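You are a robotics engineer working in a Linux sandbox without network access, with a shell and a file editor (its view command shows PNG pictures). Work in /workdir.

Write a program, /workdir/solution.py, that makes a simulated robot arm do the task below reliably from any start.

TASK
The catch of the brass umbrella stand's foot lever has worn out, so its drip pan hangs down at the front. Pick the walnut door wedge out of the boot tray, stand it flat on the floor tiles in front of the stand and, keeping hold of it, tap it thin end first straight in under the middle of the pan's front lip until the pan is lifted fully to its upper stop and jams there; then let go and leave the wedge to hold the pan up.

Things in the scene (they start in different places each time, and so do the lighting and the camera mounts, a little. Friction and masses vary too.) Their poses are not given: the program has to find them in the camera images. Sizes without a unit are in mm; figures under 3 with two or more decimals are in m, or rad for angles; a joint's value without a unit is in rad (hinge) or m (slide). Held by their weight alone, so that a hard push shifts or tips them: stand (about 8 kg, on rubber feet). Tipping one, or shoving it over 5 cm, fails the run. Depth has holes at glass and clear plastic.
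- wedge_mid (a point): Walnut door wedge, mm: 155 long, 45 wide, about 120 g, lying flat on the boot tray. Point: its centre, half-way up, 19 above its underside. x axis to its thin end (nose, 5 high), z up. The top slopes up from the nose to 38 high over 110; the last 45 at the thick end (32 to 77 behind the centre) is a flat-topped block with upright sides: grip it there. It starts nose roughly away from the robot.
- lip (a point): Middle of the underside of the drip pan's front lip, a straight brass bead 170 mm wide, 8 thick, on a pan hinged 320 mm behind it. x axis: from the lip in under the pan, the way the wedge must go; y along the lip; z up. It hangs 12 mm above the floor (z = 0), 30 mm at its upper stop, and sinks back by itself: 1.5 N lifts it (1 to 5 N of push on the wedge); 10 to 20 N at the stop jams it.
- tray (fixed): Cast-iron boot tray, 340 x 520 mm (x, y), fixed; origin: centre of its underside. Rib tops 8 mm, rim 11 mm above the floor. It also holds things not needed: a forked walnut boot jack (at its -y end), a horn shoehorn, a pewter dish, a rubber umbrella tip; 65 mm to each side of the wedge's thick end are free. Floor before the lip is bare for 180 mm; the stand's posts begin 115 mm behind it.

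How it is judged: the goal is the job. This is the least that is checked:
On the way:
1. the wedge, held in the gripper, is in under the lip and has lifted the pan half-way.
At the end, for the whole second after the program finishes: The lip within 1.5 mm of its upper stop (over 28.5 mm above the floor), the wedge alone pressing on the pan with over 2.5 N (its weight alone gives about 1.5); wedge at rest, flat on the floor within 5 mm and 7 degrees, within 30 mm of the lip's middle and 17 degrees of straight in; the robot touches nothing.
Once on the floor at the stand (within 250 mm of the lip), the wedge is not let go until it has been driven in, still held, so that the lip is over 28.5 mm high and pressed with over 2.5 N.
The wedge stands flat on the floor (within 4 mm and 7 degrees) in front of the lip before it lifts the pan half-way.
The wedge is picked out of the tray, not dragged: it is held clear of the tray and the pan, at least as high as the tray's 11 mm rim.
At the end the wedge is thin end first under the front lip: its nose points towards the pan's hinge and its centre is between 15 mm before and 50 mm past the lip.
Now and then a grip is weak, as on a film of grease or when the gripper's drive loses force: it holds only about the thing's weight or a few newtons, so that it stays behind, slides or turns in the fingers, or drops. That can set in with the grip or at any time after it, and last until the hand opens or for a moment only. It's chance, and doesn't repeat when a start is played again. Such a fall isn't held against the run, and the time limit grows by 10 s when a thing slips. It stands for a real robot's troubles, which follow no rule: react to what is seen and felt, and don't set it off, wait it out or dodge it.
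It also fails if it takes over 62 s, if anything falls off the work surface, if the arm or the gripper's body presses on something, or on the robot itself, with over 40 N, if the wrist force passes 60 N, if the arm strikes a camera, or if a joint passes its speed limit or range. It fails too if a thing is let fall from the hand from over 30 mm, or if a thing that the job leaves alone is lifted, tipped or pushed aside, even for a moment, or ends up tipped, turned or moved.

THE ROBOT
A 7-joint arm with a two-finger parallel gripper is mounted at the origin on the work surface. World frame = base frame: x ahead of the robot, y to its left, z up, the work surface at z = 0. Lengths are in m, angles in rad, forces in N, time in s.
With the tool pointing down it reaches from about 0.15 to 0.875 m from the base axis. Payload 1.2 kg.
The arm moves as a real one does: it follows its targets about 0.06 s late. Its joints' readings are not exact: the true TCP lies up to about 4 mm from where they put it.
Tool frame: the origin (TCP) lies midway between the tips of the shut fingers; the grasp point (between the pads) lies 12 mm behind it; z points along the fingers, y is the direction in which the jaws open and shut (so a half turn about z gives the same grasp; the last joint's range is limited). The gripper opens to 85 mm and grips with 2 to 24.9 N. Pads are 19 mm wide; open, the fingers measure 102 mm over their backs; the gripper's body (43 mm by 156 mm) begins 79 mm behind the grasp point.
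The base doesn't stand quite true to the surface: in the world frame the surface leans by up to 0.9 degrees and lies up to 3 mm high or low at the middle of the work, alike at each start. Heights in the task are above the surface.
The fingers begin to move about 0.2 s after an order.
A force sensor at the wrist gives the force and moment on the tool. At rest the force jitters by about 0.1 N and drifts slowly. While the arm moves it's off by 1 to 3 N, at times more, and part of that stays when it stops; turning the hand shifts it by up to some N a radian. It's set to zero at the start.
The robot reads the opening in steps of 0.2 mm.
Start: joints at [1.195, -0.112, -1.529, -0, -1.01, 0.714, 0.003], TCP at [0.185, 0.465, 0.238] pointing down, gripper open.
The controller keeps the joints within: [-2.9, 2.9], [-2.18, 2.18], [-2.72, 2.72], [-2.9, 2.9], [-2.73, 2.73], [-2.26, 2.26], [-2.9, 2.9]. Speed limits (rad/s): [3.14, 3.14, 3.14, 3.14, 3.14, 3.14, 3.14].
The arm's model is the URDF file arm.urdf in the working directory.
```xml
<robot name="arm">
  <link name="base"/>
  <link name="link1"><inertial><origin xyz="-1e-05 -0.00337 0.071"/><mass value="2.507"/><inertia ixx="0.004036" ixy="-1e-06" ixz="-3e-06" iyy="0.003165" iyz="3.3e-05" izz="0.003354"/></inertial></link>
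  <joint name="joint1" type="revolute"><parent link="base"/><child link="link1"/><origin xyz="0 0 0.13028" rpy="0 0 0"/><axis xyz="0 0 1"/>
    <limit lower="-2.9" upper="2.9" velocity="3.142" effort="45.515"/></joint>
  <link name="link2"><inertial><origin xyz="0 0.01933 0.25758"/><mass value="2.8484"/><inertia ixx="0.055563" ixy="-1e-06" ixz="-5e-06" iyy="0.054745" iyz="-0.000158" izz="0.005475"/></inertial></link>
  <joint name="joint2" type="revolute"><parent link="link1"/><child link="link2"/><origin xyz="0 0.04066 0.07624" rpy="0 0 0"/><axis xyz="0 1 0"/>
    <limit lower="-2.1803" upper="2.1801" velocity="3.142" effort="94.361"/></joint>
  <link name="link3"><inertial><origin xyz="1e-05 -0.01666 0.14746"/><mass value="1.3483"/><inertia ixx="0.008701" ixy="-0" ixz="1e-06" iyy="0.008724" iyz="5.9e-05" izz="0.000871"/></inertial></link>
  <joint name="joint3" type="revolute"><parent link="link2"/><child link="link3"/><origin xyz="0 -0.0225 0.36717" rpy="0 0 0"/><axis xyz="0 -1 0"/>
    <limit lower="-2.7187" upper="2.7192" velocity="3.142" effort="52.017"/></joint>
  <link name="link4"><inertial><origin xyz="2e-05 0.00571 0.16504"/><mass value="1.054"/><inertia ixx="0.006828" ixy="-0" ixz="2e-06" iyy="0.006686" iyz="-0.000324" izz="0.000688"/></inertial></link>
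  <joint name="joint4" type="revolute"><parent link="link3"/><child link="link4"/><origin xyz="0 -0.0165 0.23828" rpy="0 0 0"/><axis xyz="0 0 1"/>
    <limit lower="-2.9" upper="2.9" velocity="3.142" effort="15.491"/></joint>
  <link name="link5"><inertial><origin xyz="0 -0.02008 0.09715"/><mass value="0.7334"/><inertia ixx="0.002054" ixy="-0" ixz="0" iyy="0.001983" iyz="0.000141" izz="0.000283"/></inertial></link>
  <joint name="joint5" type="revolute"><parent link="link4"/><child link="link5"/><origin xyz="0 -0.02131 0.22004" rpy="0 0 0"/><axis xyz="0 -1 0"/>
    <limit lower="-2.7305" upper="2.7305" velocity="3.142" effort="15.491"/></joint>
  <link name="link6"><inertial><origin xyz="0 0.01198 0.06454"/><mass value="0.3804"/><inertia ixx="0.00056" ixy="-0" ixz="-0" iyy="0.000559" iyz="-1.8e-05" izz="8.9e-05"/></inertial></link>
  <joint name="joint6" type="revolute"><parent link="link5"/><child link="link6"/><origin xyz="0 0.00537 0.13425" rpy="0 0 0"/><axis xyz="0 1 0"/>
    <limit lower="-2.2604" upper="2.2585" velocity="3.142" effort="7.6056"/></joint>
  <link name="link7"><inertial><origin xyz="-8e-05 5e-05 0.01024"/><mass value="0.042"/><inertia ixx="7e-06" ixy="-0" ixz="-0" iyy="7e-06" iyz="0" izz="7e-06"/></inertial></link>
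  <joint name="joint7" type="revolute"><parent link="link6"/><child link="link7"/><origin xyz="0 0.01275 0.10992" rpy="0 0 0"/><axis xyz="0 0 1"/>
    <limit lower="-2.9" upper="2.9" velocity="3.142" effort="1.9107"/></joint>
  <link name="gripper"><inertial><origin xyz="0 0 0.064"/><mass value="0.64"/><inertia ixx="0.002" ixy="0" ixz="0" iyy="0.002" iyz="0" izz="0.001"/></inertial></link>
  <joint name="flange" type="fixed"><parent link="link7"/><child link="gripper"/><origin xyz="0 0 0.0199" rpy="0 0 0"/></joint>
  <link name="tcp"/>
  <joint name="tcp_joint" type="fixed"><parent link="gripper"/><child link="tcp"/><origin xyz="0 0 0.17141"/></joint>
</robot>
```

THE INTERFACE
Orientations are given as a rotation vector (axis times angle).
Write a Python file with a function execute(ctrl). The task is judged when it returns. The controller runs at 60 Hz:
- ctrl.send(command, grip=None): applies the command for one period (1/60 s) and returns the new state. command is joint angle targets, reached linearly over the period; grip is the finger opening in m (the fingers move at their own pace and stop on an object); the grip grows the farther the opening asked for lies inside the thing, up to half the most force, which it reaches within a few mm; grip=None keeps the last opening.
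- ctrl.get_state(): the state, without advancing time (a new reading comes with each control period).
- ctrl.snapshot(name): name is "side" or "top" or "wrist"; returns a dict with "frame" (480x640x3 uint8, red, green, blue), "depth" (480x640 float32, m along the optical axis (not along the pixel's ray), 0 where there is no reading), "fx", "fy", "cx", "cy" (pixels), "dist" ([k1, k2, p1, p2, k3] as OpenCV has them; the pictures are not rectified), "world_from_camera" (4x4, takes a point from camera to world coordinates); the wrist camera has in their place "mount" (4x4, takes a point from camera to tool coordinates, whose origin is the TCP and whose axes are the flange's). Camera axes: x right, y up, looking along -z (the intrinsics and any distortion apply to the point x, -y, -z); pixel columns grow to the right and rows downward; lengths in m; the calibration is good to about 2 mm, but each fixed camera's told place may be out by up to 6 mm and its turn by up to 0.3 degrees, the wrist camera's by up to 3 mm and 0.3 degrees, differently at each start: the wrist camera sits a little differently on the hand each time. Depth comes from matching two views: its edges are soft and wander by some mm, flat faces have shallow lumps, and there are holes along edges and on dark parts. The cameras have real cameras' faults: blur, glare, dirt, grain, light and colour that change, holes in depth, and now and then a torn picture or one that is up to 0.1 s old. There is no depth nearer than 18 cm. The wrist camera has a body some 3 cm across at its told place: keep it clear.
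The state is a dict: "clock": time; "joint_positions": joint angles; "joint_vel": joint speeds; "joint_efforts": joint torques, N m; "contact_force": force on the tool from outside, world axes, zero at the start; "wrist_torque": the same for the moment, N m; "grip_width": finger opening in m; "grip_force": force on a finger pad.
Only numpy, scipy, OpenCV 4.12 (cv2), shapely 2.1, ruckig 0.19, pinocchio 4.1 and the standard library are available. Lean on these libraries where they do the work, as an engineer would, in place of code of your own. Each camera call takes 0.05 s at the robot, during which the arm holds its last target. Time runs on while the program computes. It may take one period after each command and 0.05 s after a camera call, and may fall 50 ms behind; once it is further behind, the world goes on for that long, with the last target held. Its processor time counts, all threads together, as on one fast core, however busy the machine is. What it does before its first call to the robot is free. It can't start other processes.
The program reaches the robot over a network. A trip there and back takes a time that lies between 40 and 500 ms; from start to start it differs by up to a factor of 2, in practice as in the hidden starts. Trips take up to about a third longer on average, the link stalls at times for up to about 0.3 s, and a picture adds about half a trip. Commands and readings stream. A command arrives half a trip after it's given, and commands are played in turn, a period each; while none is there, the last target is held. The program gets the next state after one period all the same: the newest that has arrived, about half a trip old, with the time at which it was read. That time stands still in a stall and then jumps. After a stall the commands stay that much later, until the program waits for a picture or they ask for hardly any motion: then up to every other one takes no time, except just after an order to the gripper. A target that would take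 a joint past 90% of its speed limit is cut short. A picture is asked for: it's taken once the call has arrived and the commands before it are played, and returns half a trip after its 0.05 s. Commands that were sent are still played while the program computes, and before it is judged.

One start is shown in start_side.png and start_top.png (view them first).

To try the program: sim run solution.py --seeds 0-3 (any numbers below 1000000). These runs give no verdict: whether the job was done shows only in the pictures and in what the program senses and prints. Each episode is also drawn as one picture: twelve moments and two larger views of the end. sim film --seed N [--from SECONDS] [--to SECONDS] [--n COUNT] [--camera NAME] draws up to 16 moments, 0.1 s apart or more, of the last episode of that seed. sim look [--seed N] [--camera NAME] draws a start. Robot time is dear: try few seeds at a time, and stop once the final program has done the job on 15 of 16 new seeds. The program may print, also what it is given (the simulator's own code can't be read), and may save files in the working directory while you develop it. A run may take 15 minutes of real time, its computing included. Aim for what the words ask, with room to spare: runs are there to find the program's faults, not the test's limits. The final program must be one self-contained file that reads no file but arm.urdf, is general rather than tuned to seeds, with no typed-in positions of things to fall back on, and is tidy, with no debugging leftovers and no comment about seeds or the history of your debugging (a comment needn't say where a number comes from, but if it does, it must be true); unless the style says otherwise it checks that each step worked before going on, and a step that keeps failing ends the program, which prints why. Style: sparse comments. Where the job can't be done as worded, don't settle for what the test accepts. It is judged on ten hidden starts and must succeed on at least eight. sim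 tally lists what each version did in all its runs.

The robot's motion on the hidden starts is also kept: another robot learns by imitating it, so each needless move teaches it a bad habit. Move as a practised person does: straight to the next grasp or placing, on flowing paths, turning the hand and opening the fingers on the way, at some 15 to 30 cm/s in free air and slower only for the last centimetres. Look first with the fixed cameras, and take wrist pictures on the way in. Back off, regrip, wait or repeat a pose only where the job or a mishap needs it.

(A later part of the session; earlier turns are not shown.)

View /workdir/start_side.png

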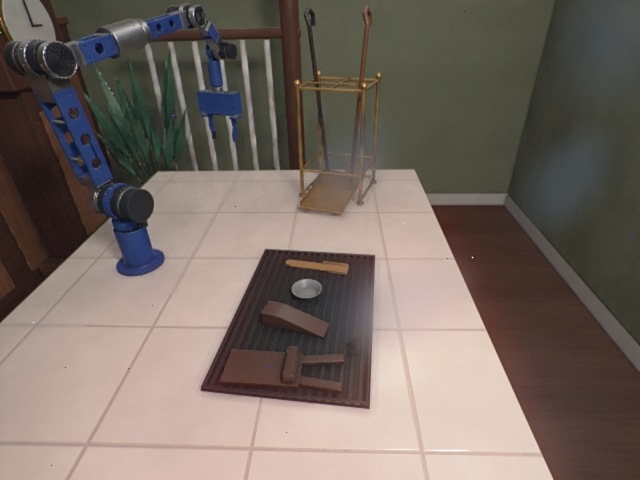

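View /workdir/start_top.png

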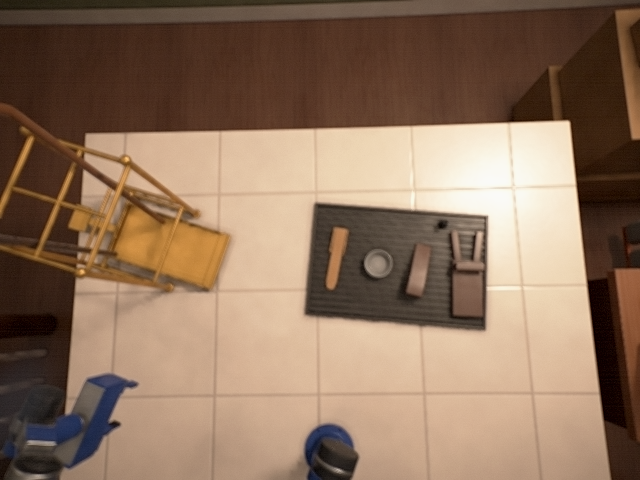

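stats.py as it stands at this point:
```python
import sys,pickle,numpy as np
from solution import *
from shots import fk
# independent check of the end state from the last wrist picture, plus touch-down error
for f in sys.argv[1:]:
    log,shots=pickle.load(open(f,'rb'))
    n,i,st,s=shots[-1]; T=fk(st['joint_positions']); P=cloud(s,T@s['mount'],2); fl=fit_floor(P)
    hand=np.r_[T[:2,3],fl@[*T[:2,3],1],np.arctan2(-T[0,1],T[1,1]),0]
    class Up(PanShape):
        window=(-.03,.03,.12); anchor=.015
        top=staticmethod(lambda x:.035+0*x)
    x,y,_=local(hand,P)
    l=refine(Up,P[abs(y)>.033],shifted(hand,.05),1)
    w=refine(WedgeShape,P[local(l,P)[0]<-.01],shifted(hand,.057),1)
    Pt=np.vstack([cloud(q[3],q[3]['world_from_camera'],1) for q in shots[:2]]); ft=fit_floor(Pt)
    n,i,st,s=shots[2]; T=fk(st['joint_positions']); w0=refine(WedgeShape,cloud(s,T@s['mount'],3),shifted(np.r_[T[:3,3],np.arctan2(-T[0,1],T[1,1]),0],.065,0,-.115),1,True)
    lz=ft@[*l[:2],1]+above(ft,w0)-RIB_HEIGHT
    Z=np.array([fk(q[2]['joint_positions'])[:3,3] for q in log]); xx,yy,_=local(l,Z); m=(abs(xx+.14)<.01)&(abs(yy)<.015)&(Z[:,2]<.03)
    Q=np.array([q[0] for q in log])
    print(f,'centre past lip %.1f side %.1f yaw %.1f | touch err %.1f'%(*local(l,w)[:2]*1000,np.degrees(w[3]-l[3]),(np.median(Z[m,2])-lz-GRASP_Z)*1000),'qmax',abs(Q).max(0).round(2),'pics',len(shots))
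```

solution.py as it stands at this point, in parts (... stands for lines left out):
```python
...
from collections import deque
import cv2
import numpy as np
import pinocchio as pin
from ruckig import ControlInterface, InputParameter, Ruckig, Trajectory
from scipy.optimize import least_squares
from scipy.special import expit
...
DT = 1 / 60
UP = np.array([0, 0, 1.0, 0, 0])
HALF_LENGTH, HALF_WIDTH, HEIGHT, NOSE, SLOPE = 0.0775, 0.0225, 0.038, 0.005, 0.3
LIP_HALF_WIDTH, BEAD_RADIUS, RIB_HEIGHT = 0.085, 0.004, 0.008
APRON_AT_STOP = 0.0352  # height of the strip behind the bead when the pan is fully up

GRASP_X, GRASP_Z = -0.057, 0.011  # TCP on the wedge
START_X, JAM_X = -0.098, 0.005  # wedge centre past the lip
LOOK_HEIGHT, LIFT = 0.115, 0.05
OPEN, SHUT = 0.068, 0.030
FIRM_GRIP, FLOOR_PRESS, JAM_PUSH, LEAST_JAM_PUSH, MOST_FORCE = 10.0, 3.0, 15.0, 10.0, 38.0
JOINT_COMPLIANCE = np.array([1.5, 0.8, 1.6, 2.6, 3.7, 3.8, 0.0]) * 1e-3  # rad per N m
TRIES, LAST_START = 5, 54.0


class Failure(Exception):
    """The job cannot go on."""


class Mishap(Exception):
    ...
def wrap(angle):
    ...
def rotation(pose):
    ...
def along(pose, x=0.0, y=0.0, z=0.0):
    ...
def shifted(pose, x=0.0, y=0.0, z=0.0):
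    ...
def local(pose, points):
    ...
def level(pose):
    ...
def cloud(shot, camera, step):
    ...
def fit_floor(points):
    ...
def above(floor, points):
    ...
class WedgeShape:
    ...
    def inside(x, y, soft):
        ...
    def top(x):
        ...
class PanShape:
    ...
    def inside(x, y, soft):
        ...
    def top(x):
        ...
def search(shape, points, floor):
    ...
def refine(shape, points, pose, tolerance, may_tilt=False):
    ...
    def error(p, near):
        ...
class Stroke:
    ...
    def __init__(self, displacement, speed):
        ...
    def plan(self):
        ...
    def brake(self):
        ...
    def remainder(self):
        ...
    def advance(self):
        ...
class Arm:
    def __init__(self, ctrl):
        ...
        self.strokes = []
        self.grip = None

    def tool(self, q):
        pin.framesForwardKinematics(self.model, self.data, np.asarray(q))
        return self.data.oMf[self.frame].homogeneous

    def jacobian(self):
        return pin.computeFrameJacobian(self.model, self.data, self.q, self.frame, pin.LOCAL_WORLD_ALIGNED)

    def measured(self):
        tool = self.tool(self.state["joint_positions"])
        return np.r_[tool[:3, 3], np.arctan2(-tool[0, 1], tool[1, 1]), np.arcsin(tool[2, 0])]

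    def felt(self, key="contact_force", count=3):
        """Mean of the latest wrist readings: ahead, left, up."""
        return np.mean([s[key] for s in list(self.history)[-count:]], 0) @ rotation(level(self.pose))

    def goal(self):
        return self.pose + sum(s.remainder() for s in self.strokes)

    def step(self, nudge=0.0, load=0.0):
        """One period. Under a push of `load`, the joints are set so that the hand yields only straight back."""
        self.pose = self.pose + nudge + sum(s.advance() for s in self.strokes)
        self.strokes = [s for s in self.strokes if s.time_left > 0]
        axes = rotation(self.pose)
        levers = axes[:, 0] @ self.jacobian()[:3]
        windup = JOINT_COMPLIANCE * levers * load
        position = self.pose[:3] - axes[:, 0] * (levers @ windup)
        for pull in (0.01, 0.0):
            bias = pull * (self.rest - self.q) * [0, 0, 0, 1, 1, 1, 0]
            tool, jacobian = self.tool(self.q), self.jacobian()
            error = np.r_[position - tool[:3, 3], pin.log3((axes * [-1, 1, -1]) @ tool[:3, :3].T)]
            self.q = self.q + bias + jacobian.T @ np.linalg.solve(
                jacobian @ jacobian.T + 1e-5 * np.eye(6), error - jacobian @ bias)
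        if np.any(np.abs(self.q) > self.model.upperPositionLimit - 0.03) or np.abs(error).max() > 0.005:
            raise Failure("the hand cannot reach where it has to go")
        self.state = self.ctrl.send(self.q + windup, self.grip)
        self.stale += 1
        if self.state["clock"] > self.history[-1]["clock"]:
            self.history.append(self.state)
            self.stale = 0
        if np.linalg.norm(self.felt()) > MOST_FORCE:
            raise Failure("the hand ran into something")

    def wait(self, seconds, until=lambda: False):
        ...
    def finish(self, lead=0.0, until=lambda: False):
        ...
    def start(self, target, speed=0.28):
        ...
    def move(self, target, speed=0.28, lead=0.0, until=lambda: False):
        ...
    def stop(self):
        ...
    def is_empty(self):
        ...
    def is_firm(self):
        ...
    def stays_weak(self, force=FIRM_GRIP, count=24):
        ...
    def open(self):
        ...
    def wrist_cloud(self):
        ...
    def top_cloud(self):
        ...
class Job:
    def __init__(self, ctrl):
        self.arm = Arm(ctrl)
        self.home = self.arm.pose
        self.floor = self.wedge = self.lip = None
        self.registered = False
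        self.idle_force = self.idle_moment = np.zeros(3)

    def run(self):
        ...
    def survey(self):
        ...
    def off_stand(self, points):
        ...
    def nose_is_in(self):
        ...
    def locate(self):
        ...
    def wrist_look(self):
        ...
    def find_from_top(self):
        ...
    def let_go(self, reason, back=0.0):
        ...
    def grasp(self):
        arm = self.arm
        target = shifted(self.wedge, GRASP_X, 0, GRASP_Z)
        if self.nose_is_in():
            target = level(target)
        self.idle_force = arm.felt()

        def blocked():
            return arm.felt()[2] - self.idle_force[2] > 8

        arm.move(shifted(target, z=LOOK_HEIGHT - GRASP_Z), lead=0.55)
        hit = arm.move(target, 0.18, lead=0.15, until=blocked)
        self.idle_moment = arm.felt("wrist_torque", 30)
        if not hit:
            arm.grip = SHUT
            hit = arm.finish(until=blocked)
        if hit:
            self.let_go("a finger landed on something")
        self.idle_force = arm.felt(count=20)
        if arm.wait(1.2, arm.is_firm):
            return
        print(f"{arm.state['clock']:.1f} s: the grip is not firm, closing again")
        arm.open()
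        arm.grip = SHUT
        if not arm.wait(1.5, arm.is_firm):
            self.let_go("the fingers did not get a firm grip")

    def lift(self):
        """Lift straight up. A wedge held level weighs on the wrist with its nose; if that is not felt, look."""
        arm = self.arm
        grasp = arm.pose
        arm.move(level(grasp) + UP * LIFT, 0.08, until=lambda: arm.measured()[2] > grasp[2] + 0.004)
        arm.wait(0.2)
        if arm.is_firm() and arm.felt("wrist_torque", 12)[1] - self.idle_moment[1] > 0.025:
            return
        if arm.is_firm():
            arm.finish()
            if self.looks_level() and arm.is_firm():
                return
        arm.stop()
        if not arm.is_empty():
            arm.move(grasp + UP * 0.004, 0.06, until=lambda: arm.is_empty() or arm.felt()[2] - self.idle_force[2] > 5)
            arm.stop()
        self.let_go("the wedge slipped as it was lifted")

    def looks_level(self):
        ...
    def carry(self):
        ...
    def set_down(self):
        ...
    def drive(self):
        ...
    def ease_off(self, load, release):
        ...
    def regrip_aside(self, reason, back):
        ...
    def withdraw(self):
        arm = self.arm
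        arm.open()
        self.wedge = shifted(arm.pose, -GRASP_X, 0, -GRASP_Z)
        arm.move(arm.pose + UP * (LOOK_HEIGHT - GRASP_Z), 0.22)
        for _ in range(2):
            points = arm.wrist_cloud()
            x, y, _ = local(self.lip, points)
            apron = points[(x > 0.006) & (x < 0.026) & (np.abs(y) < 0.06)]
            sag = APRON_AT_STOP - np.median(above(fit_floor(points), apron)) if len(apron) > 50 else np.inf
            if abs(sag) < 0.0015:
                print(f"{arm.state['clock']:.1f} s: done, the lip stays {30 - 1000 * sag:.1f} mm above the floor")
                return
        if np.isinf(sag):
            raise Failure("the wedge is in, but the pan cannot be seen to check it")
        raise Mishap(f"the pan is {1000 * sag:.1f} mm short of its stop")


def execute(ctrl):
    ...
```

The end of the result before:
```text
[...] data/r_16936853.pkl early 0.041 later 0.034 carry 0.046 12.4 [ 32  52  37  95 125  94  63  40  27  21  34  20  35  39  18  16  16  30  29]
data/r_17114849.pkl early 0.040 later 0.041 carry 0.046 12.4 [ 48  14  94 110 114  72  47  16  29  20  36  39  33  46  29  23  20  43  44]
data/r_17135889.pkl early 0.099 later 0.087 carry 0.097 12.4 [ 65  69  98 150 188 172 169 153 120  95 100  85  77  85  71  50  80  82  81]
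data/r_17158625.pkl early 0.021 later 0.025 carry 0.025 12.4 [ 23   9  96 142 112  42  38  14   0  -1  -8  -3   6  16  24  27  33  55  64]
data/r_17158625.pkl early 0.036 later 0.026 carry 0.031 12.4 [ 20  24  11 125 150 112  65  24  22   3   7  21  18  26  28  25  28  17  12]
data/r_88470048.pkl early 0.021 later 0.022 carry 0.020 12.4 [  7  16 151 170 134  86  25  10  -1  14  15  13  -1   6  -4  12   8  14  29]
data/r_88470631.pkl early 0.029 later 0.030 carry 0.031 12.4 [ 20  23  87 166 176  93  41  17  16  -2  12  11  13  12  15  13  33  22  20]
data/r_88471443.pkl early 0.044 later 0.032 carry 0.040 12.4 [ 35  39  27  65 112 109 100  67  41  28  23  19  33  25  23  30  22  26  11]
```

```bash
cd /workdir; python3 - <<'E'
s=open('solution.py').read()
def R(a,b):
    global s
    assert s.count(a)==1,a
    s=s.replace(a,b)
R('''    def jacobian(self):
        return pin.computeFrameJacobian(self.model, self.data, self.q, self.frame, pin.LOCAL_WORLD_ALIGNED)''','''    def jacobian(self, q):
        return pin.computeFrameJacobian(self.model, self.data, np.asarray(q), self.frame, pin.LOCAL_WORLD_ALIGNED)''')
s=s.replace("self.jacobian()","self.jacobian(self.q)")
R('''    def felt(self, key="contact_force", count=3):
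        """Mean of the latest wrist readings: ahead, left, up."""
        return np.mean([s[key] for s in list(self.history)[-count:]], 0) @ rotation(level(self.pose))
''','''    def felt(self, count=3, key="contact_force"):
        """Mean of the latest wrist readings: ahead, left, up."""
        return np.mean([s[key] for s in list(self.history)[-count:]], 0) @ rotation(level(self.pose))

    def nose_moment(self, count):
        """Mean nose-down moment on the wrist, less the part that accelerates the hand."""
        ends = self.history[-1 - count], self.history[-1]
        before, after = (self.jacobian(s["joint_positions"]) @ s["joint_vel"] for s in ends)
        linear, angular = (after - before).reshape(2, 3) @ rotation(self.pose) / (ends[1]["clock"] - ends[0]["clock"])
        return self.felt(count, "wrist_torque")[1] - 0.046 * linear[0] - 0.0047 * angular[1]
''')
R('arm.felt("wrist_torque", 30)','arm.nose_moment(30)')
R('arm.felt("wrist_torque", 12)[1] - self.idle_moment[1] > 0.025','arm.nose_moment(12) - self.idle_moment > 0.02')
R("self.idle_force = self.idle_moment = np.zeros(3)","self.idle_force, self.idle_moment = np.zeros(3), 0.0")
R("arm.felt(count=20)","arm.felt(20)")
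R('''            points = arm.wrist_cloud()
            x, y, _ = local(self.lip, points)
            apron = points[(x > 0.006) & (x < 0.026) & (np.abs(y) < 0.06)]
            sag = APRON_AT_STOP - np.median(above(fit_floor(points), apron)) if len(apron) > 50 else np.inf
            if abs(sag) < 0.0015:''','''            sag = pan_sag(arm.wrist_cloud(), self.lip)
            if sag is not None and sag < 0.0015:''')
R("if np.isinf(sag):","if sag is None:")
R('''

# Motion
''','''

def pan_sag(points, lip):
    """How far the pan's front is below its upper stop, or None if it is not in view."""
    x, y, _ = local(lip, points)
    heights = above(fit_floor(points), points)
    pan = (np.abs(x) < 0.06) & (np.abs(np.abs(y) - 0.055) < 0.015) & (heights > 0.01)
    if pan.sum() < 100:
        return None
    apron = pan & (np.abs(x - np.percentile(x[pan], 2) - 0.02) < 0.008)
    return APRON_AT_STOP - np.median(heights[apron]) if apron.sum() > 20 else None


# Motion
''')
R("FIRM_GRIP, FLOOR_PRESS, JAM_PUSH, LEAST_JAM_PUSH, MOST_FORCE = 10.0, 3.0, 15.0, 10.0, 38.0","FIRM_GRIP, FLOOR_PRESS, MOST_FORCE = 10.0, 3.0, 38.0\nJAM_PUSH, LEAST_JAM_PUSH = 15.0, 10.0")
open('solution.py','w').write(s)
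E
sed -n '/^# The job/,$p' solution.py; cat solution.py rec.py > dev.py; sim run dev.py --seeds 20-25 | tee o.txt | grep -v drawn; OMP_NUM_THREADS=1 python3 stats.py $(grep -o 'data/r_[0-9]*.pkl' o.txt); python3 plot.py $(grep -o 'data/r_[0-9]*.pkl' o.txt|head -1)
```

View /workdir/p.png

```text
# The job

class Job:
    def __init__(self, ctrl):
        self.arm = Arm(ctrl)
        self.home = self.arm.pose
        self.floor = self.wedge = self.lip = None
        self.registered = False
        self.idle_force, self.idle_moment = np.zeros(3), 0.0

    def run(self):
        self.survey()
        for _ in range(TRIES):
            try:
                self.locate()
                self.grasp()
                if not self.nose_is_in():
                    self.lift()
                    self.carry()
                    self.set_down()
                self.drive()
                self.withdraw()
                return
            except Mishap as mishap:
                print(f"{self.arm.state['clock']:.1f} s: {mishap}")
                if self.arm.state["clock"] > LAST_START:
                    raise Failure("no time is left for another try")
        raise Failure(f"{TRIES} tries went wrong")

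    def survey(self):
        for _ in range(3):
            points = np.vstack([self.arm.top_cloud(), self.arm.top_cloud()])
            self.floor = fit_floor(points)
            self.wedge, self.lip = (refine(shape, points, search(shape, points, self.floor), tolerance)
                                    for shape, tolerance in ((WedgeShape, 0.0055), (PanShape, 0.004)))
            if self.wedge is not None and self.lip is not None:
                self.lip = level(self.lip) - UP * above(self.floor, self.lip)
                return
        raise Failure("the top camera does not show both the wedge and the pan")

    def off_stand(self, points):
        x, y, _ = local(self.lip, points)
        return points[(x < -0.012) | (np.abs(y) > np.where(x < 0.08, 0.10, 0.16))]

    def nose_is_in(self):
        x, y, _ = local(self.lip, shifted(self.wedge, HALF_LENGTH))
        return x > -BEAD_RADIUS and abs(y) < 0.025 and abs(wrap(self.wedge[3] - self.lip[3])) < 0.2

    def locate(self):
        """Go over the wedge and measure it with the wrist camera."""
        arm = self.arm
        arm.grip = OPEN
        for _ in range(4):
            arm.move(shifted(level(self.wedge), GRASP_X - 0.008, 0, LOOK_HEIGHT))
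            seen = self.wrist_look()
            if seen is None:
                seen = self.wrist_look()
            if seen is None:
                self.wedge = self.find_from_top()
                continue
            offset, turn = seen[:2] - self.wedge[:2], wrap(seen[3] - self.wedge[3])
            self.wedge = seen
            if np.linalg.norm(offset) < 0.025 and abs(turn) < 0.3:
                if not self.registered:
                    # The top camera misplaces the lip about as it did the wedge.
                    self.lip = self.lip + np.r_[offset, above(self.floor, seen) - RIB_HEIGHT, 0, 0]
                    self.registered = True
                return
        raise Failure("the wrist camera cannot make out the wedge lying right way up")

    def wrist_look(self):
        points = self.off_stand(self.arm.wrist_cloud())
        seen = refine(WedgeShape, points, self.wedge, 0.003, may_tilt=True)
        if seen is None:
            seen = refine(WedgeShape, points, search(WedgeShape, points, self.floor), 0.004, may_tilt=True)
        return seen

    def find_from_top(self):
        arm = self.arm
        for aside in (0.0, 0.5, 1.0):
            arm.move(arm.pose + aside * (self.home - arm.pose))
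            points = self.off_stand(arm.top_cloud())
            seen = refine(WedgeShape, points, search(WedgeShape, points, self.floor), 0.0055, may_tilt=True)
            if seen is not None:
                return seen
        raise Failure("the wedge is out of sight or has fallen over")

    def let_go(self, reason, back=0.0):
        """Stop, open, rise and report a mishap. The wedge is expected `back` behind its place in the hand."""
        arm = self.arm
        self.wedge = shifted(level(arm.measured()), -GRASP_X - back)
        self.wedge[2] = self.lip[2] + RIB_HEIGHT
        arm.stop()
        arm.open()
        arm.move(arm.pose + UP * (self.wedge[2] + LOOK_HEIGHT - arm.pose[2]), lead=0.25)
        raise Mishap(reason)

    def grasp(self):
        arm = self.arm
        target = shifted(self.wedge, GRASP_X, 0, GRASP_Z)
        if self.nose_is_in():
            target = level(target)
        self.idle_force = arm.felt()

        def blocked():
            return arm.felt()[2] - self.idle_force[2] > 8

        arm.move(shifted(target, z=LOOK_HEIGHT - GRASP_Z), lead=0.55)
        hit = arm.move(target, 0.18, lead=0.15, until=blocked)
        self.idle_moment = arm.nose_moment(30)
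        if not hit:
            arm.grip = SHUT
            hit = arm.finish(until=blocked)
        if hit:
            self.let_go("a finger landed on something")
        self.idle_force = arm.felt(20)
        if arm.wait(1.2, arm.is_firm):
            return
        print(f"{arm.state['clock']:.1f} s: the grip is not firm, closing again")
        arm.open()
        arm.grip = SHUT
        if not arm.wait(1.5, arm.is_firm):
            self.let_go("the fingers did not get a firm grip")

    def lift(self):
        """Lift straight up. A wedge held level weighs on the wrist with its nose; if that is not felt, look."""
        arm = self.arm
        grasp = arm.pose
        arm.move(level(grasp) + UP * LIFT, 0.08, until=lambda: arm.measured()[2] > grasp[2] + 0.004)
        arm.wait(0.2)
        if arm.is_firm() and arm.nose_moment(12) - self.idle_moment > 0.02:
            return
        if arm.is_firm():
            arm.finish()
            if self.looks_level() and arm.is_firm():
                return
        arm.stop()
        if not arm.is_empty():
            arm.move(grasp + UP * 0.004, 0.06, until=lambda: arm.is_empty() or arm.felt()[2] - self.idle_force[2] > 5)
            arm.stop()
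        self.let_go("the wedge slipped as it was lifted")

    def looks_level(self):
        # Held level, the wedge is too near for depth and blanks this patch of the wrist picture.
        depth = self.arm.ctrl.snapshot("wrist")["depth"]
        return np.mean(depth[20:100, 150:300] > 0) < 0.05

    def carry(self):
        arm = self.arm
        hover = shifted(self.lip, START_X + GRASP_X, 0, GRASP_Z + 0.005)
        over = hover + UP * (arm.goal()[2] - hover[2])
        if (arm.finish(0.3, arm.is_empty) or arm.move(over, lead=0.5, until=arm.is_empty)
                or arm.move(hover, 0.12, lead=0.1, until=arm.is_empty)):
            self.let_go("the wedge dropped on the way")

    def set_down(self):
        arm = self.arm
        self.idle_force = np.median([s["contact_force"] for s in arm.history], 0) @ rotation(arm.pose)
        for _ in range(180):
            height = arm.measured()[2]
            if not arm.strokes and arm.felt()[2] - self.idle_force[2] > FLOOR_PRESS:
                return
            if height < self.lip[2] + 0.002 or arm.is_empty() or arm.stays_weak():
                break
            arm.step(-UP * DT * np.clip(12 * (0.004 + arm.pose[2] - height), 0, 0.018))
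        self.regrip_aside("the wedge gave way as it was stood on the floor", back=0.0)

    def drive(self):
        """Slide the wedge in, pressing it lightly on the floor, until the pan's stop resists."""
        arm = self.arm
        floor_height = arm.measured()[2]
        speed = load = peak = 0.0
        limit = JAM_X + 0.02
        for _ in range(480):
            force, hand = arm.felt() - self.idle_force, arm.measured()
            push = -force[0]
            peak = max(peak, push)
            reached, aimed = (local(self.lip, pose)[0] - GRASP_X for pose in (hand, arm.pose))
            if push > LEAST_JAM_PUSH:
                limit = min(limit, reached + 0.006)
            if push > JAM_PUSH or reached > limit or arm.is_empty() or arm.stays_weak():
                break
            creep = np.clip(0.004 * (JAM_PUSH - push), 0.012, 0.03)
            wanted = creep if push > 7 else np.clip(4 * (JAM_X - aimed), creep, 0.08)
            speed += np.clip((wanted if arm.stale < 4 else 0) - speed, -0.4 * DT, 0.3 * DT)
            load += 0.3 * (max(push - 1.5, 0) - load)
            height = max(hand[2], floor_height - 0.003) + 0.00025 * np.clip(force[2] - FLOOR_PRESS, -6, 6)
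            arm.step(along(arm.pose, speed * DT, 0, (height - arm.pose[2]) * DT / 0.25), load)
        jammed = peak > LEAST_JAM_PUSH and reached > JAM_X - 0.035
        self.ease_off(load, release=jammed)
        if not jammed:
            self.regrip_aside(f"no jam: {peak:.0f} N at {1000 * (reached - JAM_X):+.0f} mm from the stop", back=0.04)
        print(f"{arm.state['clock']:.1f} s: jammed with {peak:.0f} N")

    def ease_off(self, load, release):
        """Take the spring out of the arm. The fingers part while some push is left, so they never tug at the jam."""
        arm = self.arm
        slack = max(0.002 - local(arm.pose, arm.measured())[0], 0)
        shares = (1 - np.cos(np.linspace(0, np.pi, 25))) / 2
        for done, share in zip(shares[1:], np.diff(shares)):
            if release and done > 0.12:
                arm.grip = OPEN
            arm.step(along(arm.pose, -slack * share), load * (1 - done))

    def regrip_aside(self, reason, back):
        """The wedge may not be let go at the stand, so slide it out and away over the floor first."""
        arm = self.arm
        height = arm.measured()[2] - self.lip[2]
        out = shifted(self.lip, START_X + GRASP_X, 0, height + 0.001)
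        side = np.sign(local(self.lip, np.zeros(3))[1])
        if (arm.is_empty() or arm.move(out, 0.12, lead=0.15, until=arm.is_empty)
                or arm.move(shifted(out, 0, 0.28 * side, 0.004), 0.2, until=arm.is_empty)):
            back = 0.0
        self.let_go(reason, back)

    def withdraw(self):
        arm = self.arm
        arm.open()
        self.wedge = shifted(arm.pose, -GRASP_X, 0, -GRASP_Z)
        arm.move(arm.pose + UP * (LOOK_HEIGHT - GRASP_Z), 0.22)
        for _ in range(2):
            sag = pan_sag(arm.wrist_cloud(), self.lip)
            if sag is not None and sag < 0.0015:
                print(f"{arm.state['clock']:.1f} s: done, the lip stays {30 - 1000 * sag:.1f} mm above the floor")
                return
        if sag is None:
            raise Failure("the wedge is in, but the pan cannot be seen to check it")
        raise Mishap(f"the pan is {1000 * sag:.1f} mm short of its stop")


def execute(ctrl):
    try:
        Job(ctrl).run()
    except Failure as failure:
        print(f"Stopped: {failure}")
seed 20: ran (14.97 s, 0.17 s of it while the program computed)
  peaks (forces smoothed over 0.04 s; joint_speed as a share of its limit): {'wrist_N': 15.46, 'joint_speed': 0.26}
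  printed:
    12.4 s: jammed with 15 N
    13.5 s: done, the lip stays 30.0 mm above the floor
    log /workdir/data/r_17824092.pkl end 13.65
seed 21: ran (14.62 s, 0.17 s of it while the program computed)
  peaks (forces smoothed over 0.04 s; joint_speed as a share of its limit): {'wrist_N': 16.26, 'joint_speed': 0.23}
  printed:
    12.0 s: jammed with 15 N
    13.1 s: done, the lip stays 30.1 mm above the floor
    log /workdir/data/r_17819306.pkl end 13.2917
seed 22: ran (15.41 s, 0.17 s of it while the program computed)
  peaks (forces smoothed over 0.04 s; joint_speed as a share of its limit): {'wrist_N': 15.99, 'joint_speed': 0.23}
  printed:
    12.7 s: jammed with 15 N
    13.8 s: done, the lip stays 30.0 mm above the floor
    log /workdir/data/r_17820715.pkl end 14.0667
seed 23: ran (14.92 s, 0.17 s of it while the program computed)
  peaks (forces smoothed over 0.04 s; joint_speed as a share of its limit): {'wrist_N': 16.17, 'joint_speed': 0.23}
  printed:
    12.0 s: jammed with 15 N
    13.2 s: done, the lip stays 29.9 mm above the floor
    log /workdir/data/r_17820551.pkl end 13.5917
seed 24: ran (14.28 s, 0.18 s of it while the program computed)
  peaks (forces smoothed over 0.04 s; joint_speed as a share of its limit): {'wrist_N': 15.73, 'joint_speed': 0.23}
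  printed:
    11.7 s: jammed with 15 N
    12.8 s: done, the lip stays 29.9 mm above the floor
    log /workdir/data/r_17838975.pkl end 12.95
seed 25: ran (15.35 s, 0.16 s of it while the program computed)
  peaks (forces smoothed over 0.04 s; joint_speed as a share of its limit): {'wrist_N': 15.73, 'joint_speed': 0.27}
  printed:
    12.7 s: jammed with 15 N
    13.8 s: done, the lip stays 29.8 mm above the floor
    log /workdir/data/r_17841666.pkl end 14.0167
6 run
data/r_17824092.pkl centre past lip 2.9 side 2.3 yaw 1.7 | touch err 2.3 qmax [1.2  0.56 1.96 0.01 1.14 0.71 0.97] pics 4
data/r_17819306.pkl centre past lip 5.4 side 0.9 yaw 0.8 | touch err -3.3 qmax [1.2  0.43 1.89 0.01 1.09 0.71 0.7 ] pics 4
data/r_17820715.pkl centre past lip 5.7 side 3.6 yaw -1.3 | touch err -1.7 qmax [1.2  0.46 1.92 0.01 1.1  0.71 1.15] pics 4
data/r_17820551.pkl centre past lip 5.5 side 4.4 yaw -0.7 | touch err -0.9 qmax [1.2  0.49 1.95 0.01 1.1  0.71 0.67] pics 4
data/r_17838975.pkl centre past lip 5.0 side 5.7 yaw -1.2 | touch err -3.0 qmax [1.2  0.45 1.93 0.01 1.09 0.71 0.91] pics 4
data/r_17841666.pkl centre past lip 6.2 side 3.8 yaw 0.2 | touch err -0.7 qmax [1.2  0.62 2.02 0.01 1.15 0.71 0.63] pics 4
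```

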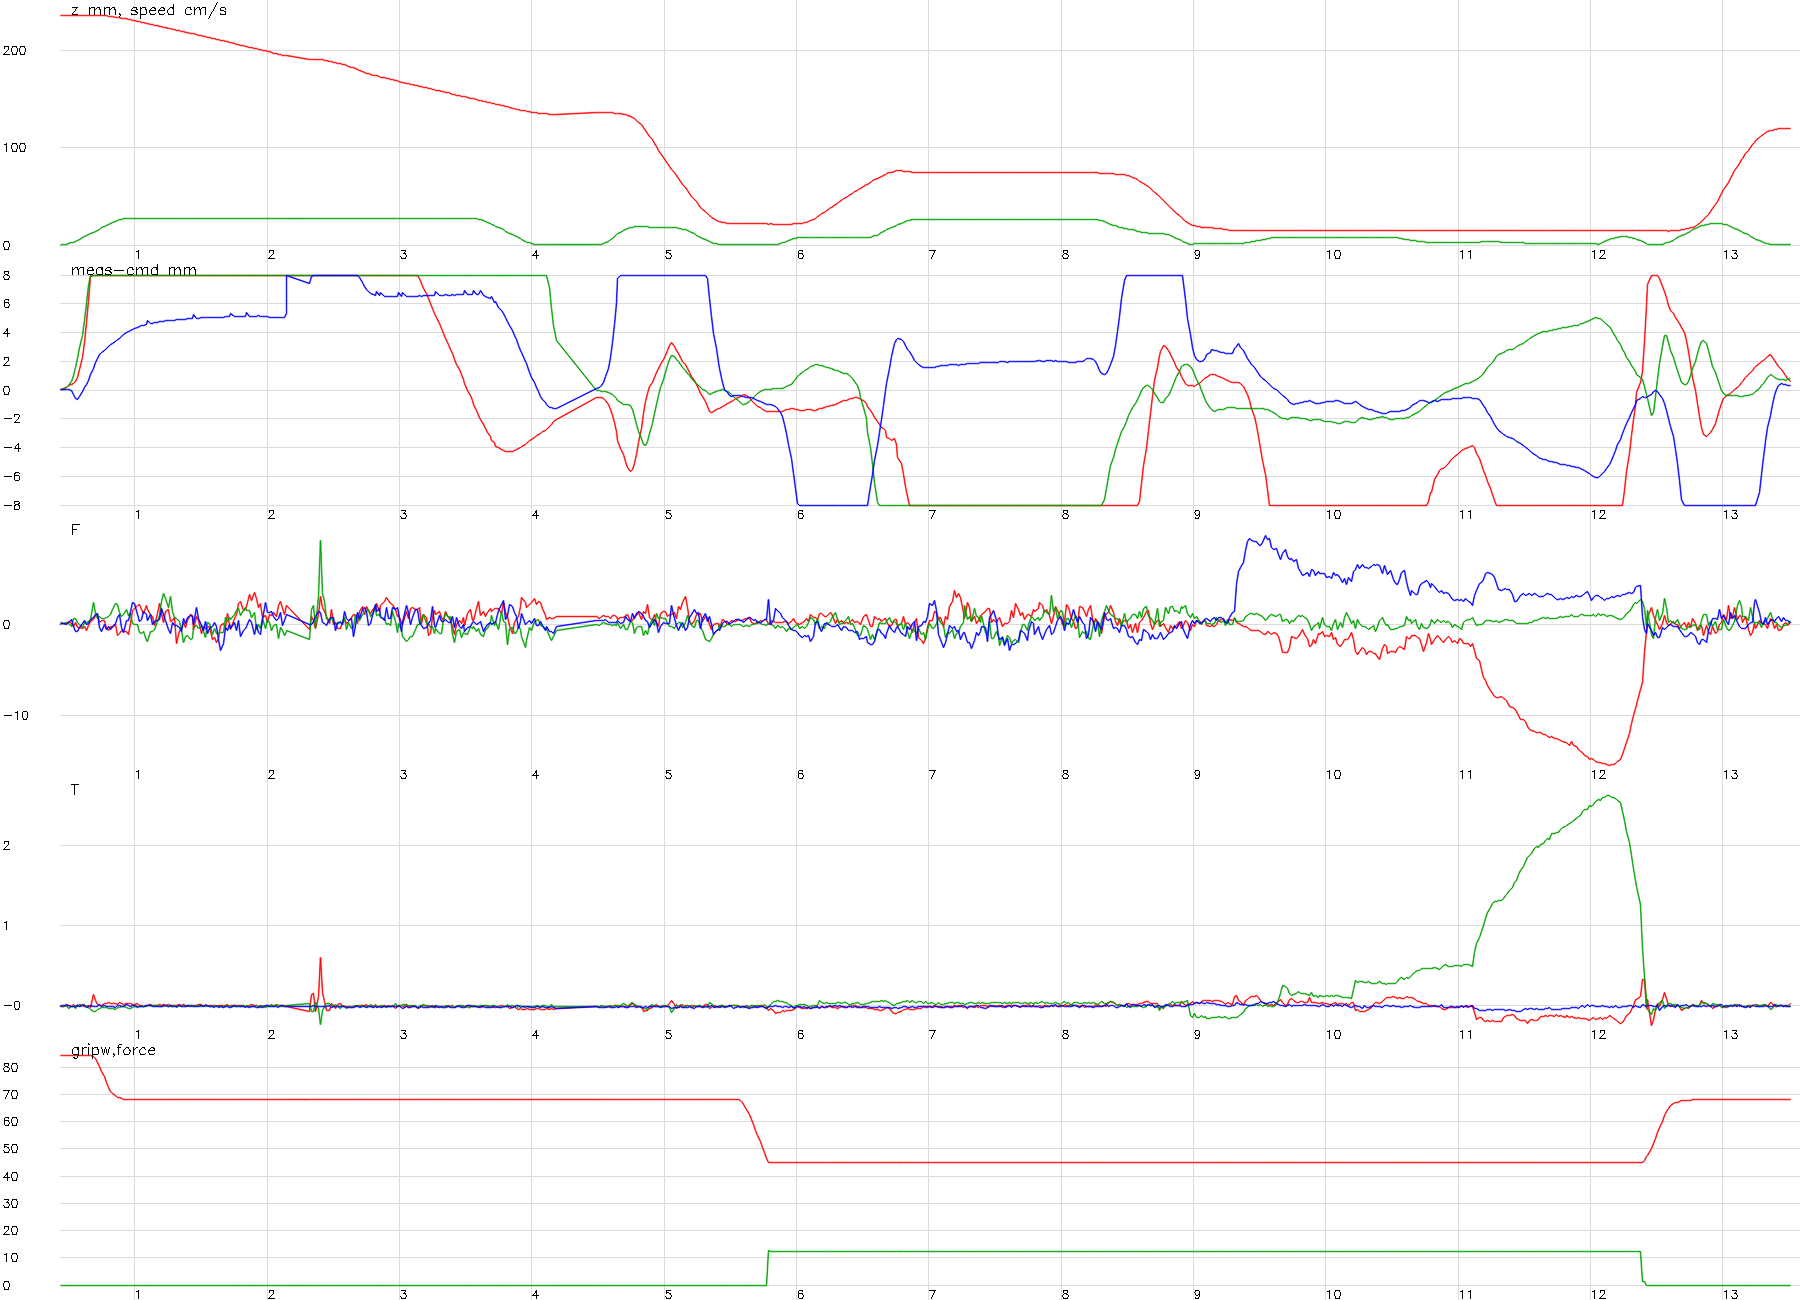

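```bash
cd /workdir; python3 - <<'E'
s=open('solution.py').read()
def R(a,b):
    global s
    assert s.count(a)==1,a
    s=s.replace(a,b)
R('''        arm.grip = OPEN
        for _ in range(4):''','''        arm.grip = OPEN
        expected = self.wedge
        for _ in range(4):''')
R("np.r_[offset, above(self.floor, seen)","np.r_[(seen - expected)[:2], above(self.floor, seen)")
R("- 0.046 * linear[0] - 0.0047 * angular[1]","- HAND_MASS_MOMENT * linear[0] - HAND_INERTIA * angular[1]")
R("TRIES, LAST_START","HAND_MASS_MOMENT, HAND_INERTIA = 0.046, 0.0047  # kg m, kg m^2; effective values for TCP accelerations\nTRIES, LAST_START")
open('solution.py','w').write(s)
E
cat > br.py <<'E'

_c={'w':0,'s':0}
_wl,_ps,_ll=Job.wrist_look,pan_sag,Job.looks_level
def _w(s):
    _c['w']+=1
    return None if _c['w']<3 else _wl(s)
def pan_sag(p,l):
    _c['s']+=1
    return .004 if _c['s']<3 else _ps(p,l)
def _l(s):
    r=_ll(s);print('looks_level',r);return r
Job.wrist_look,Job.looks_level=_w,_l
Arm.nose_moment=lambda s,n:0
E
cat solution.py br.py rec.py > dev.py; sim run dev.py --seeds 26
```

```text
seed 26: ran (24.27 s, 0.47 s of it while the program computed)
  peaks (forces smoothed over 0.04 s; joint_speed as a share of its limit): {'wrist_N': 16.58, 'joint_speed': 0.25}
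  printed:
    looks_level True
    16.5 s: jammed with 15 N
    18.0 s: the pan is 4.0 mm short of its stop
    21.7 s: jammed with 15 N
    22.8 s: done, the lip stays 29.9 mm above the floor
    log /workdir/data/r_17894484.pkl end 22.9417
seed 26 drawn, picture: /workdir/pics/film_40_26.png
1 run
```

```bash
cd /workdir; md5sum solution.py; (sim run solution.py --seeds 1000-1007; sim run solution.py --seeds 1008-1015) > final.txt; grep -v -e drawn -e printed final.txt; python3 - <<'E'
import re,cv2,numpy as np
F=re.findall(r'picture: (\S+)',open('final.txt').read())
I=[cv2.resize(cv2.imread(f)[675:],None,fx=.55,fy=.55,interpolation=cv2.INTER_AREA) for f in F]; I+=[I[0]*0]*2
cv2.imwrite('m.png',np.vstack([np.hstack(I[i:i+3]) for i in range(0,18,3)]))
E
```

View /workdir/m.png

```text
3ed9b2472ad6ee3b2313a59ee754920f  solution.py
seed 1000: ran (15.79 s, 0.13 s of it while the program computed)
  peaks (forces smoothed over 0.04 s; joint_speed as a share of its limit): {'wrist_N': 16.36, 'joint_speed': 0.26}
    12.9 s: jammed with 15 N
    14.1 s: done, the lip stays 30.1 mm above the floor
seed 1001: ran (14.93 s, 0.13 s of it while the program computed)
  peaks (forces smoothed over 0.04 s; joint_speed as a share of its limit): {'wrist_N': 15.8, 'joint_speed': 0.25}
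    12.3 s: jammed with 15 N
    13.4 s: done, the lip stays 30.1 mm above the floor
seed 1002: ran (13.92 s, 0.17 s of it while the program computed)
  peaks (forces smoothed over 0.04 s; joint_speed as a share of its limit): {'wrist_N': 15.74, 'joint_speed': 0.23}
    11.4 s: jammed with 15 N
    12.4 s: done, the lip stays 29.8 mm above the floor
seed 1003: ran (13.6 s, 0.14 s of it while the program computed)
  peaks (forces smoothed over 0.04 s; joint_speed as a share of its limit): {'wrist_N': 15.93, 'joint_speed': 0.32}
    10.9 s: jammed with 15 N
    12.1 s: done, the lip stays 30.0 mm above the floor
seed 1004: ran (13.88 s, 0.17 s of it while the program computed)
  peaks (forces smoothed over 0.04 s; joint_speed as a share of its limit): {'wrist_N': 17.02, 'joint_speed': 0.22}
    11.1 s: jammed with 15 N
    12.2 s: done, the lip stays 30.1 mm above the floor
seed 1005: ran (14.12 s, 0.12 s of it while the program computed)
  peaks (forces smoothed over 0.04 s; joint_speed as a share of its limit): {'wrist_N': 15.76, 'joint_speed': 0.32}
    11.5 s: jammed with 15 N
    12.6 s: done, the lip stays 29.8 mm above the floor
seed 1006: ran (13.77 s, 0.14 s of it while the program computed)
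  peaks (forces smoothed over 0.04 s; joint_speed as a share of its limit): {'wrist_N': 15.35, 'joint_speed': 0.26}
    11.2 s: jammed with 15 N
    12.3 s: done, the lip stays 30.0 mm above the floor
seed 1007: ran (14.55 s, 0.15 s of it while the program computed)
  peaks (forces smoothed over 0.04 s; joint_speed as a share of its limit): {'wrist_N': 16.65, 'joint_speed': 0.23}
    11.6 s: jammed with 15 N
    12.9 s: done, the lip stays 29.9 mm above the floor
8 run
seed 1008: ran (13.17 s, 0.15 s of it while the program computed)
  peaks (forces smoothed over 0.04 s; joint_speed as a share of its limit): {'wrist_N': 14.92, 'joint_speed': 0.22}
    10.6 s: jammed with 15 N
    11.7 s: done, the lip stays 29.8 mm above the floor
seed 1009: ran (14.62 s, 0.17 s of it while the program computed)
  peaks (forces smoothed over 0.04 s; joint_speed as a share of its limit): {'wrist_N': 16.16, 'joint_speed': 0.24}
    12.1 s: jammed with 15 N
    13.1 s: done, the lip stays 29.8 mm above the floor
seed 1010: ran (14.98 s, 0.15 s of it while the program computed)
  peaks (forces smoothed over 0.04 s; joint_speed as a share of its limit): {'wrist_N': 16.11, 'joint_speed': 0.25}
    12.4 s: jammed with 15 N
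    13.5 s: done, the lip stays 30.0 mm above the floor
seed 1011: ran (14.79 s, 0.17 s of it while the program computed)
  peaks (forces smoothed over 0.04 s; joint_speed as a share of its limit): {'wrist_N': 15.97, 'joint_speed': 0.25}
    12.2 s: jammed with 15 N
    13.2 s: done, the lip stays 29.8 mm above the floor
seed 1012: ran (13.9 s, 0.14 s of it while the program computed)
  peaks (forces smoothed over 0.04 s; joint_speed as a share of its limit): {'wrist_N': 15.35, 'joint_speed': 0.23}
    11.2 s: jammed with 15 N
    12.3 s: done, the lip stays 29.7 mm above the floor
seed 1013: ran (14.72 s, 0.14 s of it while the program computed)
  peaks (forces smoothed over 0.04 s; joint_speed as a share of its limit): {'wrist_N': 16.23, 'joint_speed': 0.24}
    12.0 s: jammed with 15 N
    13.1 s: done, the lip stays 30.0 mm above the floor
seed 1014: ran (14.12 s, 0.17 s of it while the program computed)
  peaks (forces smoothed over 0.04 s; joint_speed as a share of its limit): {'wrist_N': 15.76, 'joint_speed': 0.24}
    11.6 s: jammed with 15 N
    12.7 s: done, the lip stays 30.0 mm above the floor
seed 1015: ran (15.87 s, 0.18 s of it while the program computed)
  peaks (forces smoothed over 0.04 s; joint_speed as a share of its limit): {'wrist_N': 16.93, 'joint_speed': 0.26}
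    13.0 s: jammed with 15 N
    14.2 s: done, the lip stays 30.4 mm above the floor
8 run
```

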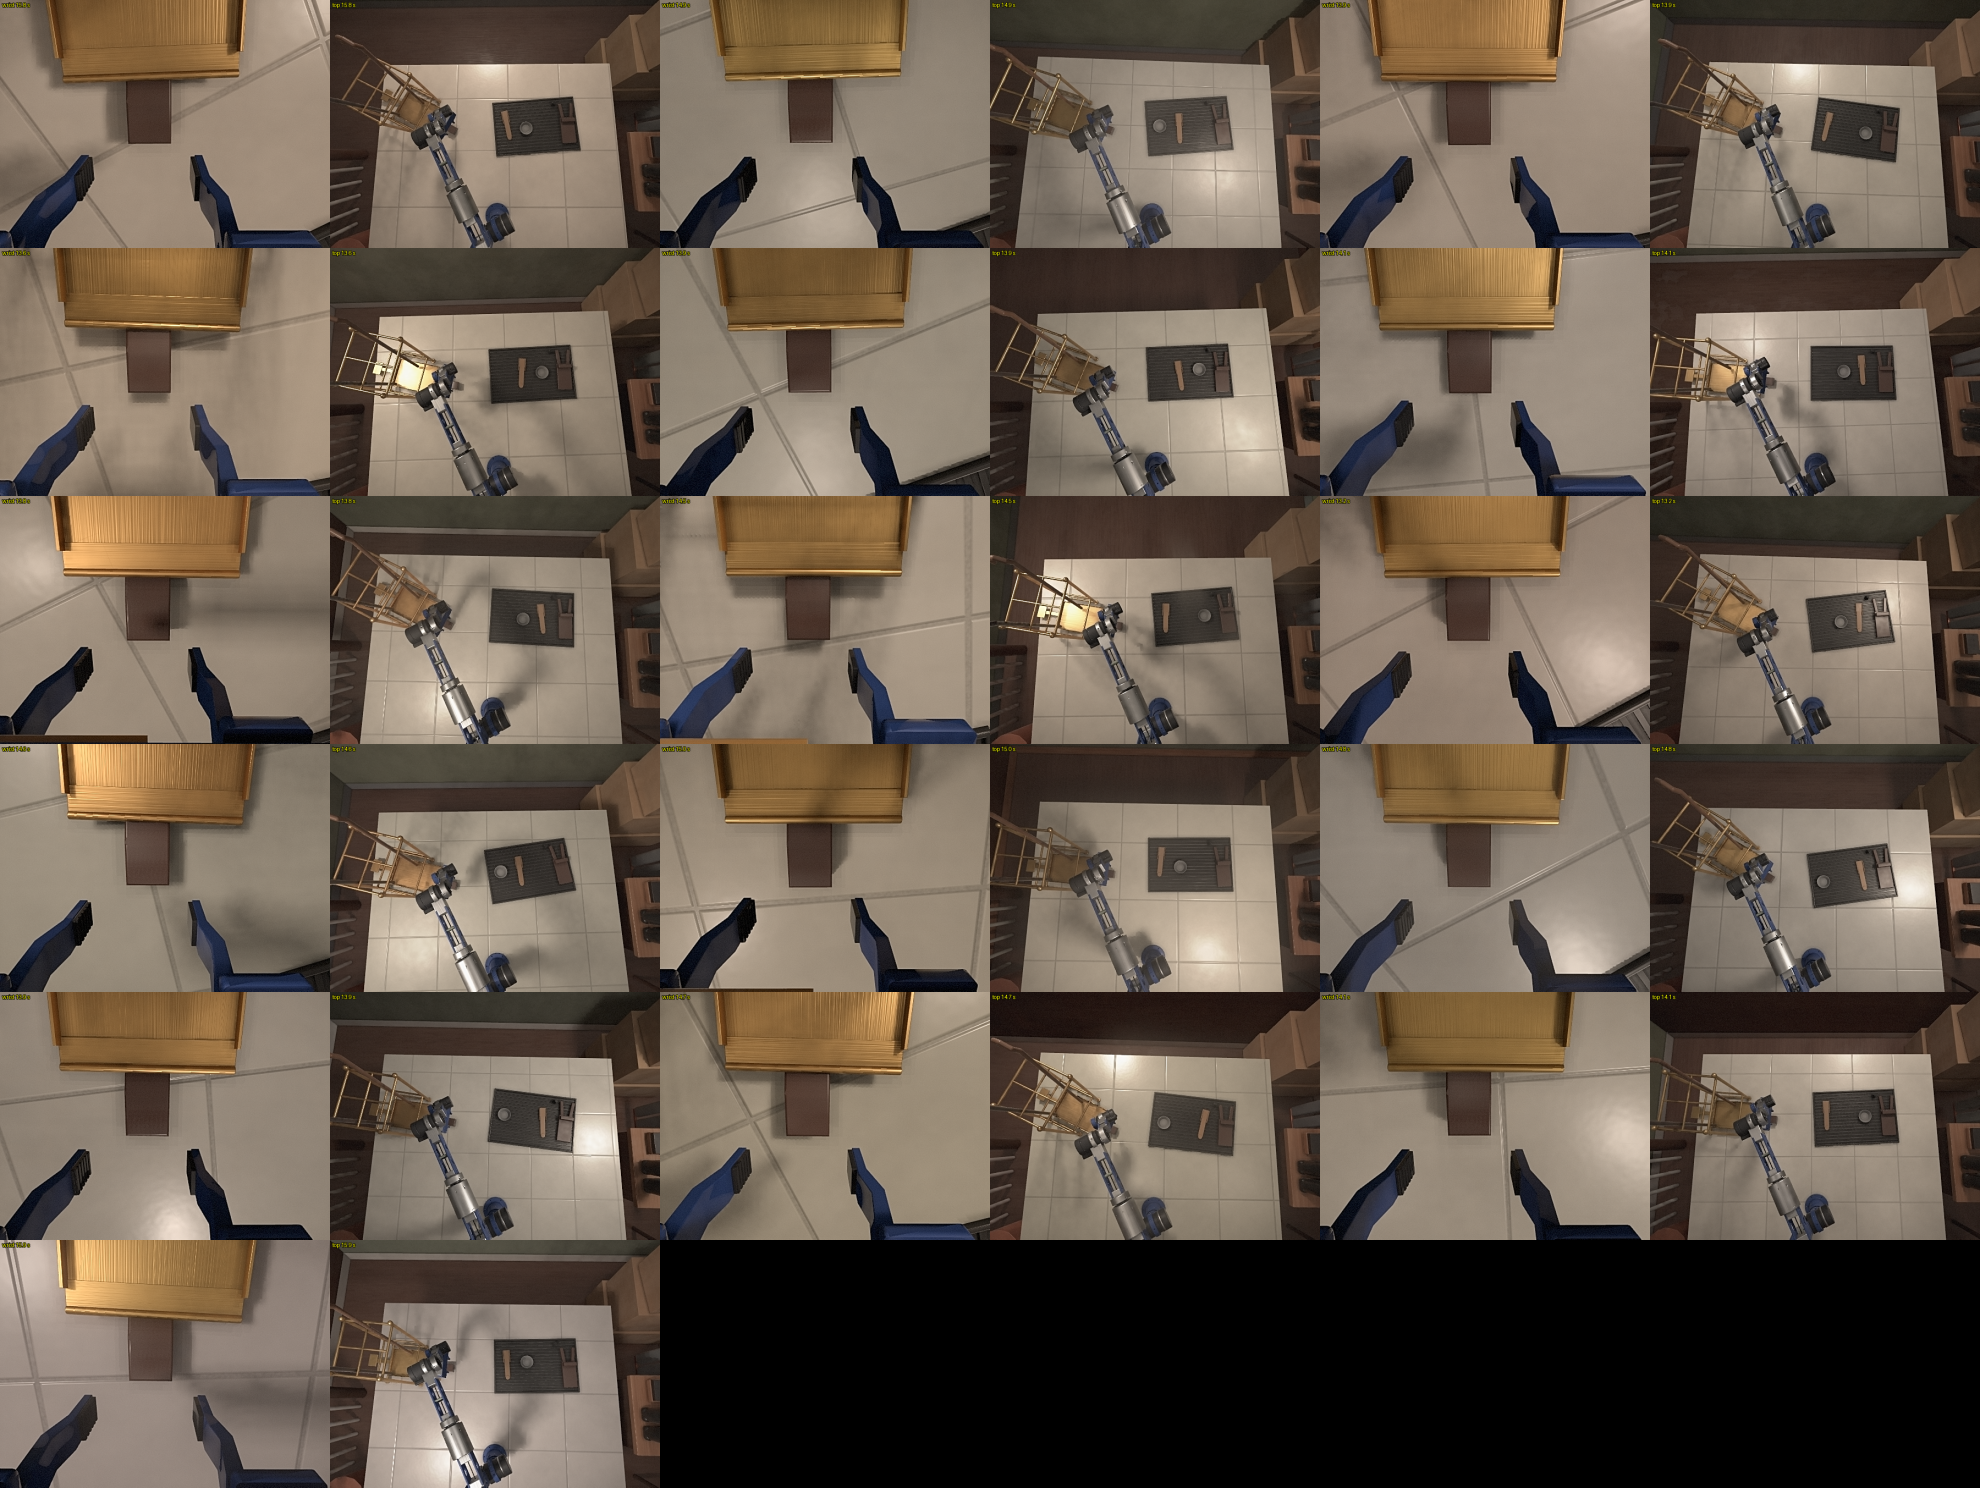

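```bash
cd /workdir; mkdir -p dev; for f in *.py *.sh *.txt m.png p.png p0.png f.png data; do [ $f = solution.py ] || mv $f dev/; done; rm -rf __pycache__; md5sum solution.py; ls; grep -n '#' solution.py; sim tally | tail -8
```

```text
3ed9b2472ad6ee3b2313a59ee754920f  solution.py
arm.urdf
dev
pics
solution.py
start_side.png
start_top.png
22:APRON_AT_STOP = 0.0352  # height of the strip behind the bead when the pan is fully up
24:GRASP_X, GRASP_Z = -0.057, 0.011  # TCP on the wedge
25:START_X, JAM_X = -0.098, 0.005  # wedge centre past the lip
30:JOINT_COMPLIANCE = np.array([1.5, 0.8, 1.6, 2.6, 3.7, 3.8, 0.0]) * 1e-3  # rad per N m
31:HAND_MASS_MOMENT, HAND_INERTIA = 0.046, 0.0047  # kg m, kg m^2; effective values for TCP accelerations
43:# Geometry
69:# Vision
100:    window = (-0.095, 0.085, 0.040)  # back, front, side
163:    p = np.r_[level(pose), pose[2]]  # the pose and the height of the ground around it
196:# Motion
349:# The job
414:                    # The top camera misplaces the lip about as it did the wedge.
493:        # Held level, the wedge is too near for depth and blanks this patch of the wrist picture.
version 12, dev.py: 1 runs, on seeds 10; peak wrist force 16 N, highest fall 0 mm, largest shift of a thing to be left alone 0 mm
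version 13, dev.py: 1 runs, on seeds 3; peak wrist force 12 N, highest fall 0 mm, largest shift of a thing to be left alone 0 mm
version 14, dev.py: 1 runs, on seeds 3; peak wrist force 17 N, highest fall 1 mm, largest shift of a thing to be left alone 0 mm
version 15, dev.py: 1 runs, on seeds 11; peak wrist force 18 N, highest fall 0 mm, largest shift of a thing to be left alone 0 mm
version 16, dev.py: 1 runs, on seeds 4; peak wrist force 21 N, highest fall 41 mm, largest shift of a thing to be left alone 0 mm
version 17, dev.py: 6 runs, on seeds 20-25; peak wrist force 16 N, highest fall 0 mm, largest shift of a thing to be left alone 0 mm
version 18, dev.py: 1 runs, on seeds 26; peak wrist force 17 N, highest fall 0 mm, largest shift of a thing to be left alone 0 mm
version 19, solution.py as it stands: 16 runs, on seeds 1000-1015; peak wrist force 17 N, highest fall 0 mm, largest shift of a thing to be left alone 0 mm
```

```bash
cd /workdir; sim tally | head -13
```

```text
versions 1-7: 22 runs
version 8, dev.py: 3 runs, on seeds 7-9; peak wrist force 17 N, highest fall 0 mm, largest shift of a thing to be left alone 0 mm
version 9, dev.py: 1 runs, on seeds 10; peak wrist force 13 N, highest fall 0 mm, largest shift of a thing to be left alone 0 mm
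version 10, dev.py: 1 runs, on seeds 11; peak wrist force 16 N, highest fall 0 mm, largest shift of a thing to be left alone 0 mm
version 11, dev.py: 1 runs, on seeds 1; peak wrist force 18 N, highest fall 20 mm, largest shift of a thing to be left alone 1 mm
version 12, dev.py: 1 runs, on seeds 10; peak wrist force 16 N, highest fall 0 mm, largest shift of a thing to be left alone 0 mm
version 13, dev.py: 1 runs, on seeds 3; peak wrist force 12 N, highest fall 0 mm, largest shift of a thing to be left alone 0 mm
version 14, dev.py: 1 runs, on seeds 3; peak wrist force 17 N, highest fall 1 mm, largest shift of a thing to be left alone 0 mm
version 15, dev.py: 1 runs, on seeds 11; peak wrist force 18 N, highest fall 0 mm, largest shift of a thing to be left alone 0 mm
version 16, dev.py: 1 runs, on seeds 4; peak wrist force 21 N, highest fall 41 mm, largest shift of a thing to be left alone 0 mm
version 17, dev.py: 6 runs, on seeds 20-25; peak wrist force 16 N, highest fall 0 mm, largest shift of a thing to be left alone 0 mm
version 18, dev.py: 1 runs, on seeds 26; peak wrist force 17 N, highest fall 0 mm, largest shift of a thing to be left alone 0 mm
version 19, solution.py as it stands: 16 runs, on seeds 1000-1015; peak wrist force 17 N, highest fall 0 mm, largest shift of a thing to be left alone 0 mm
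```

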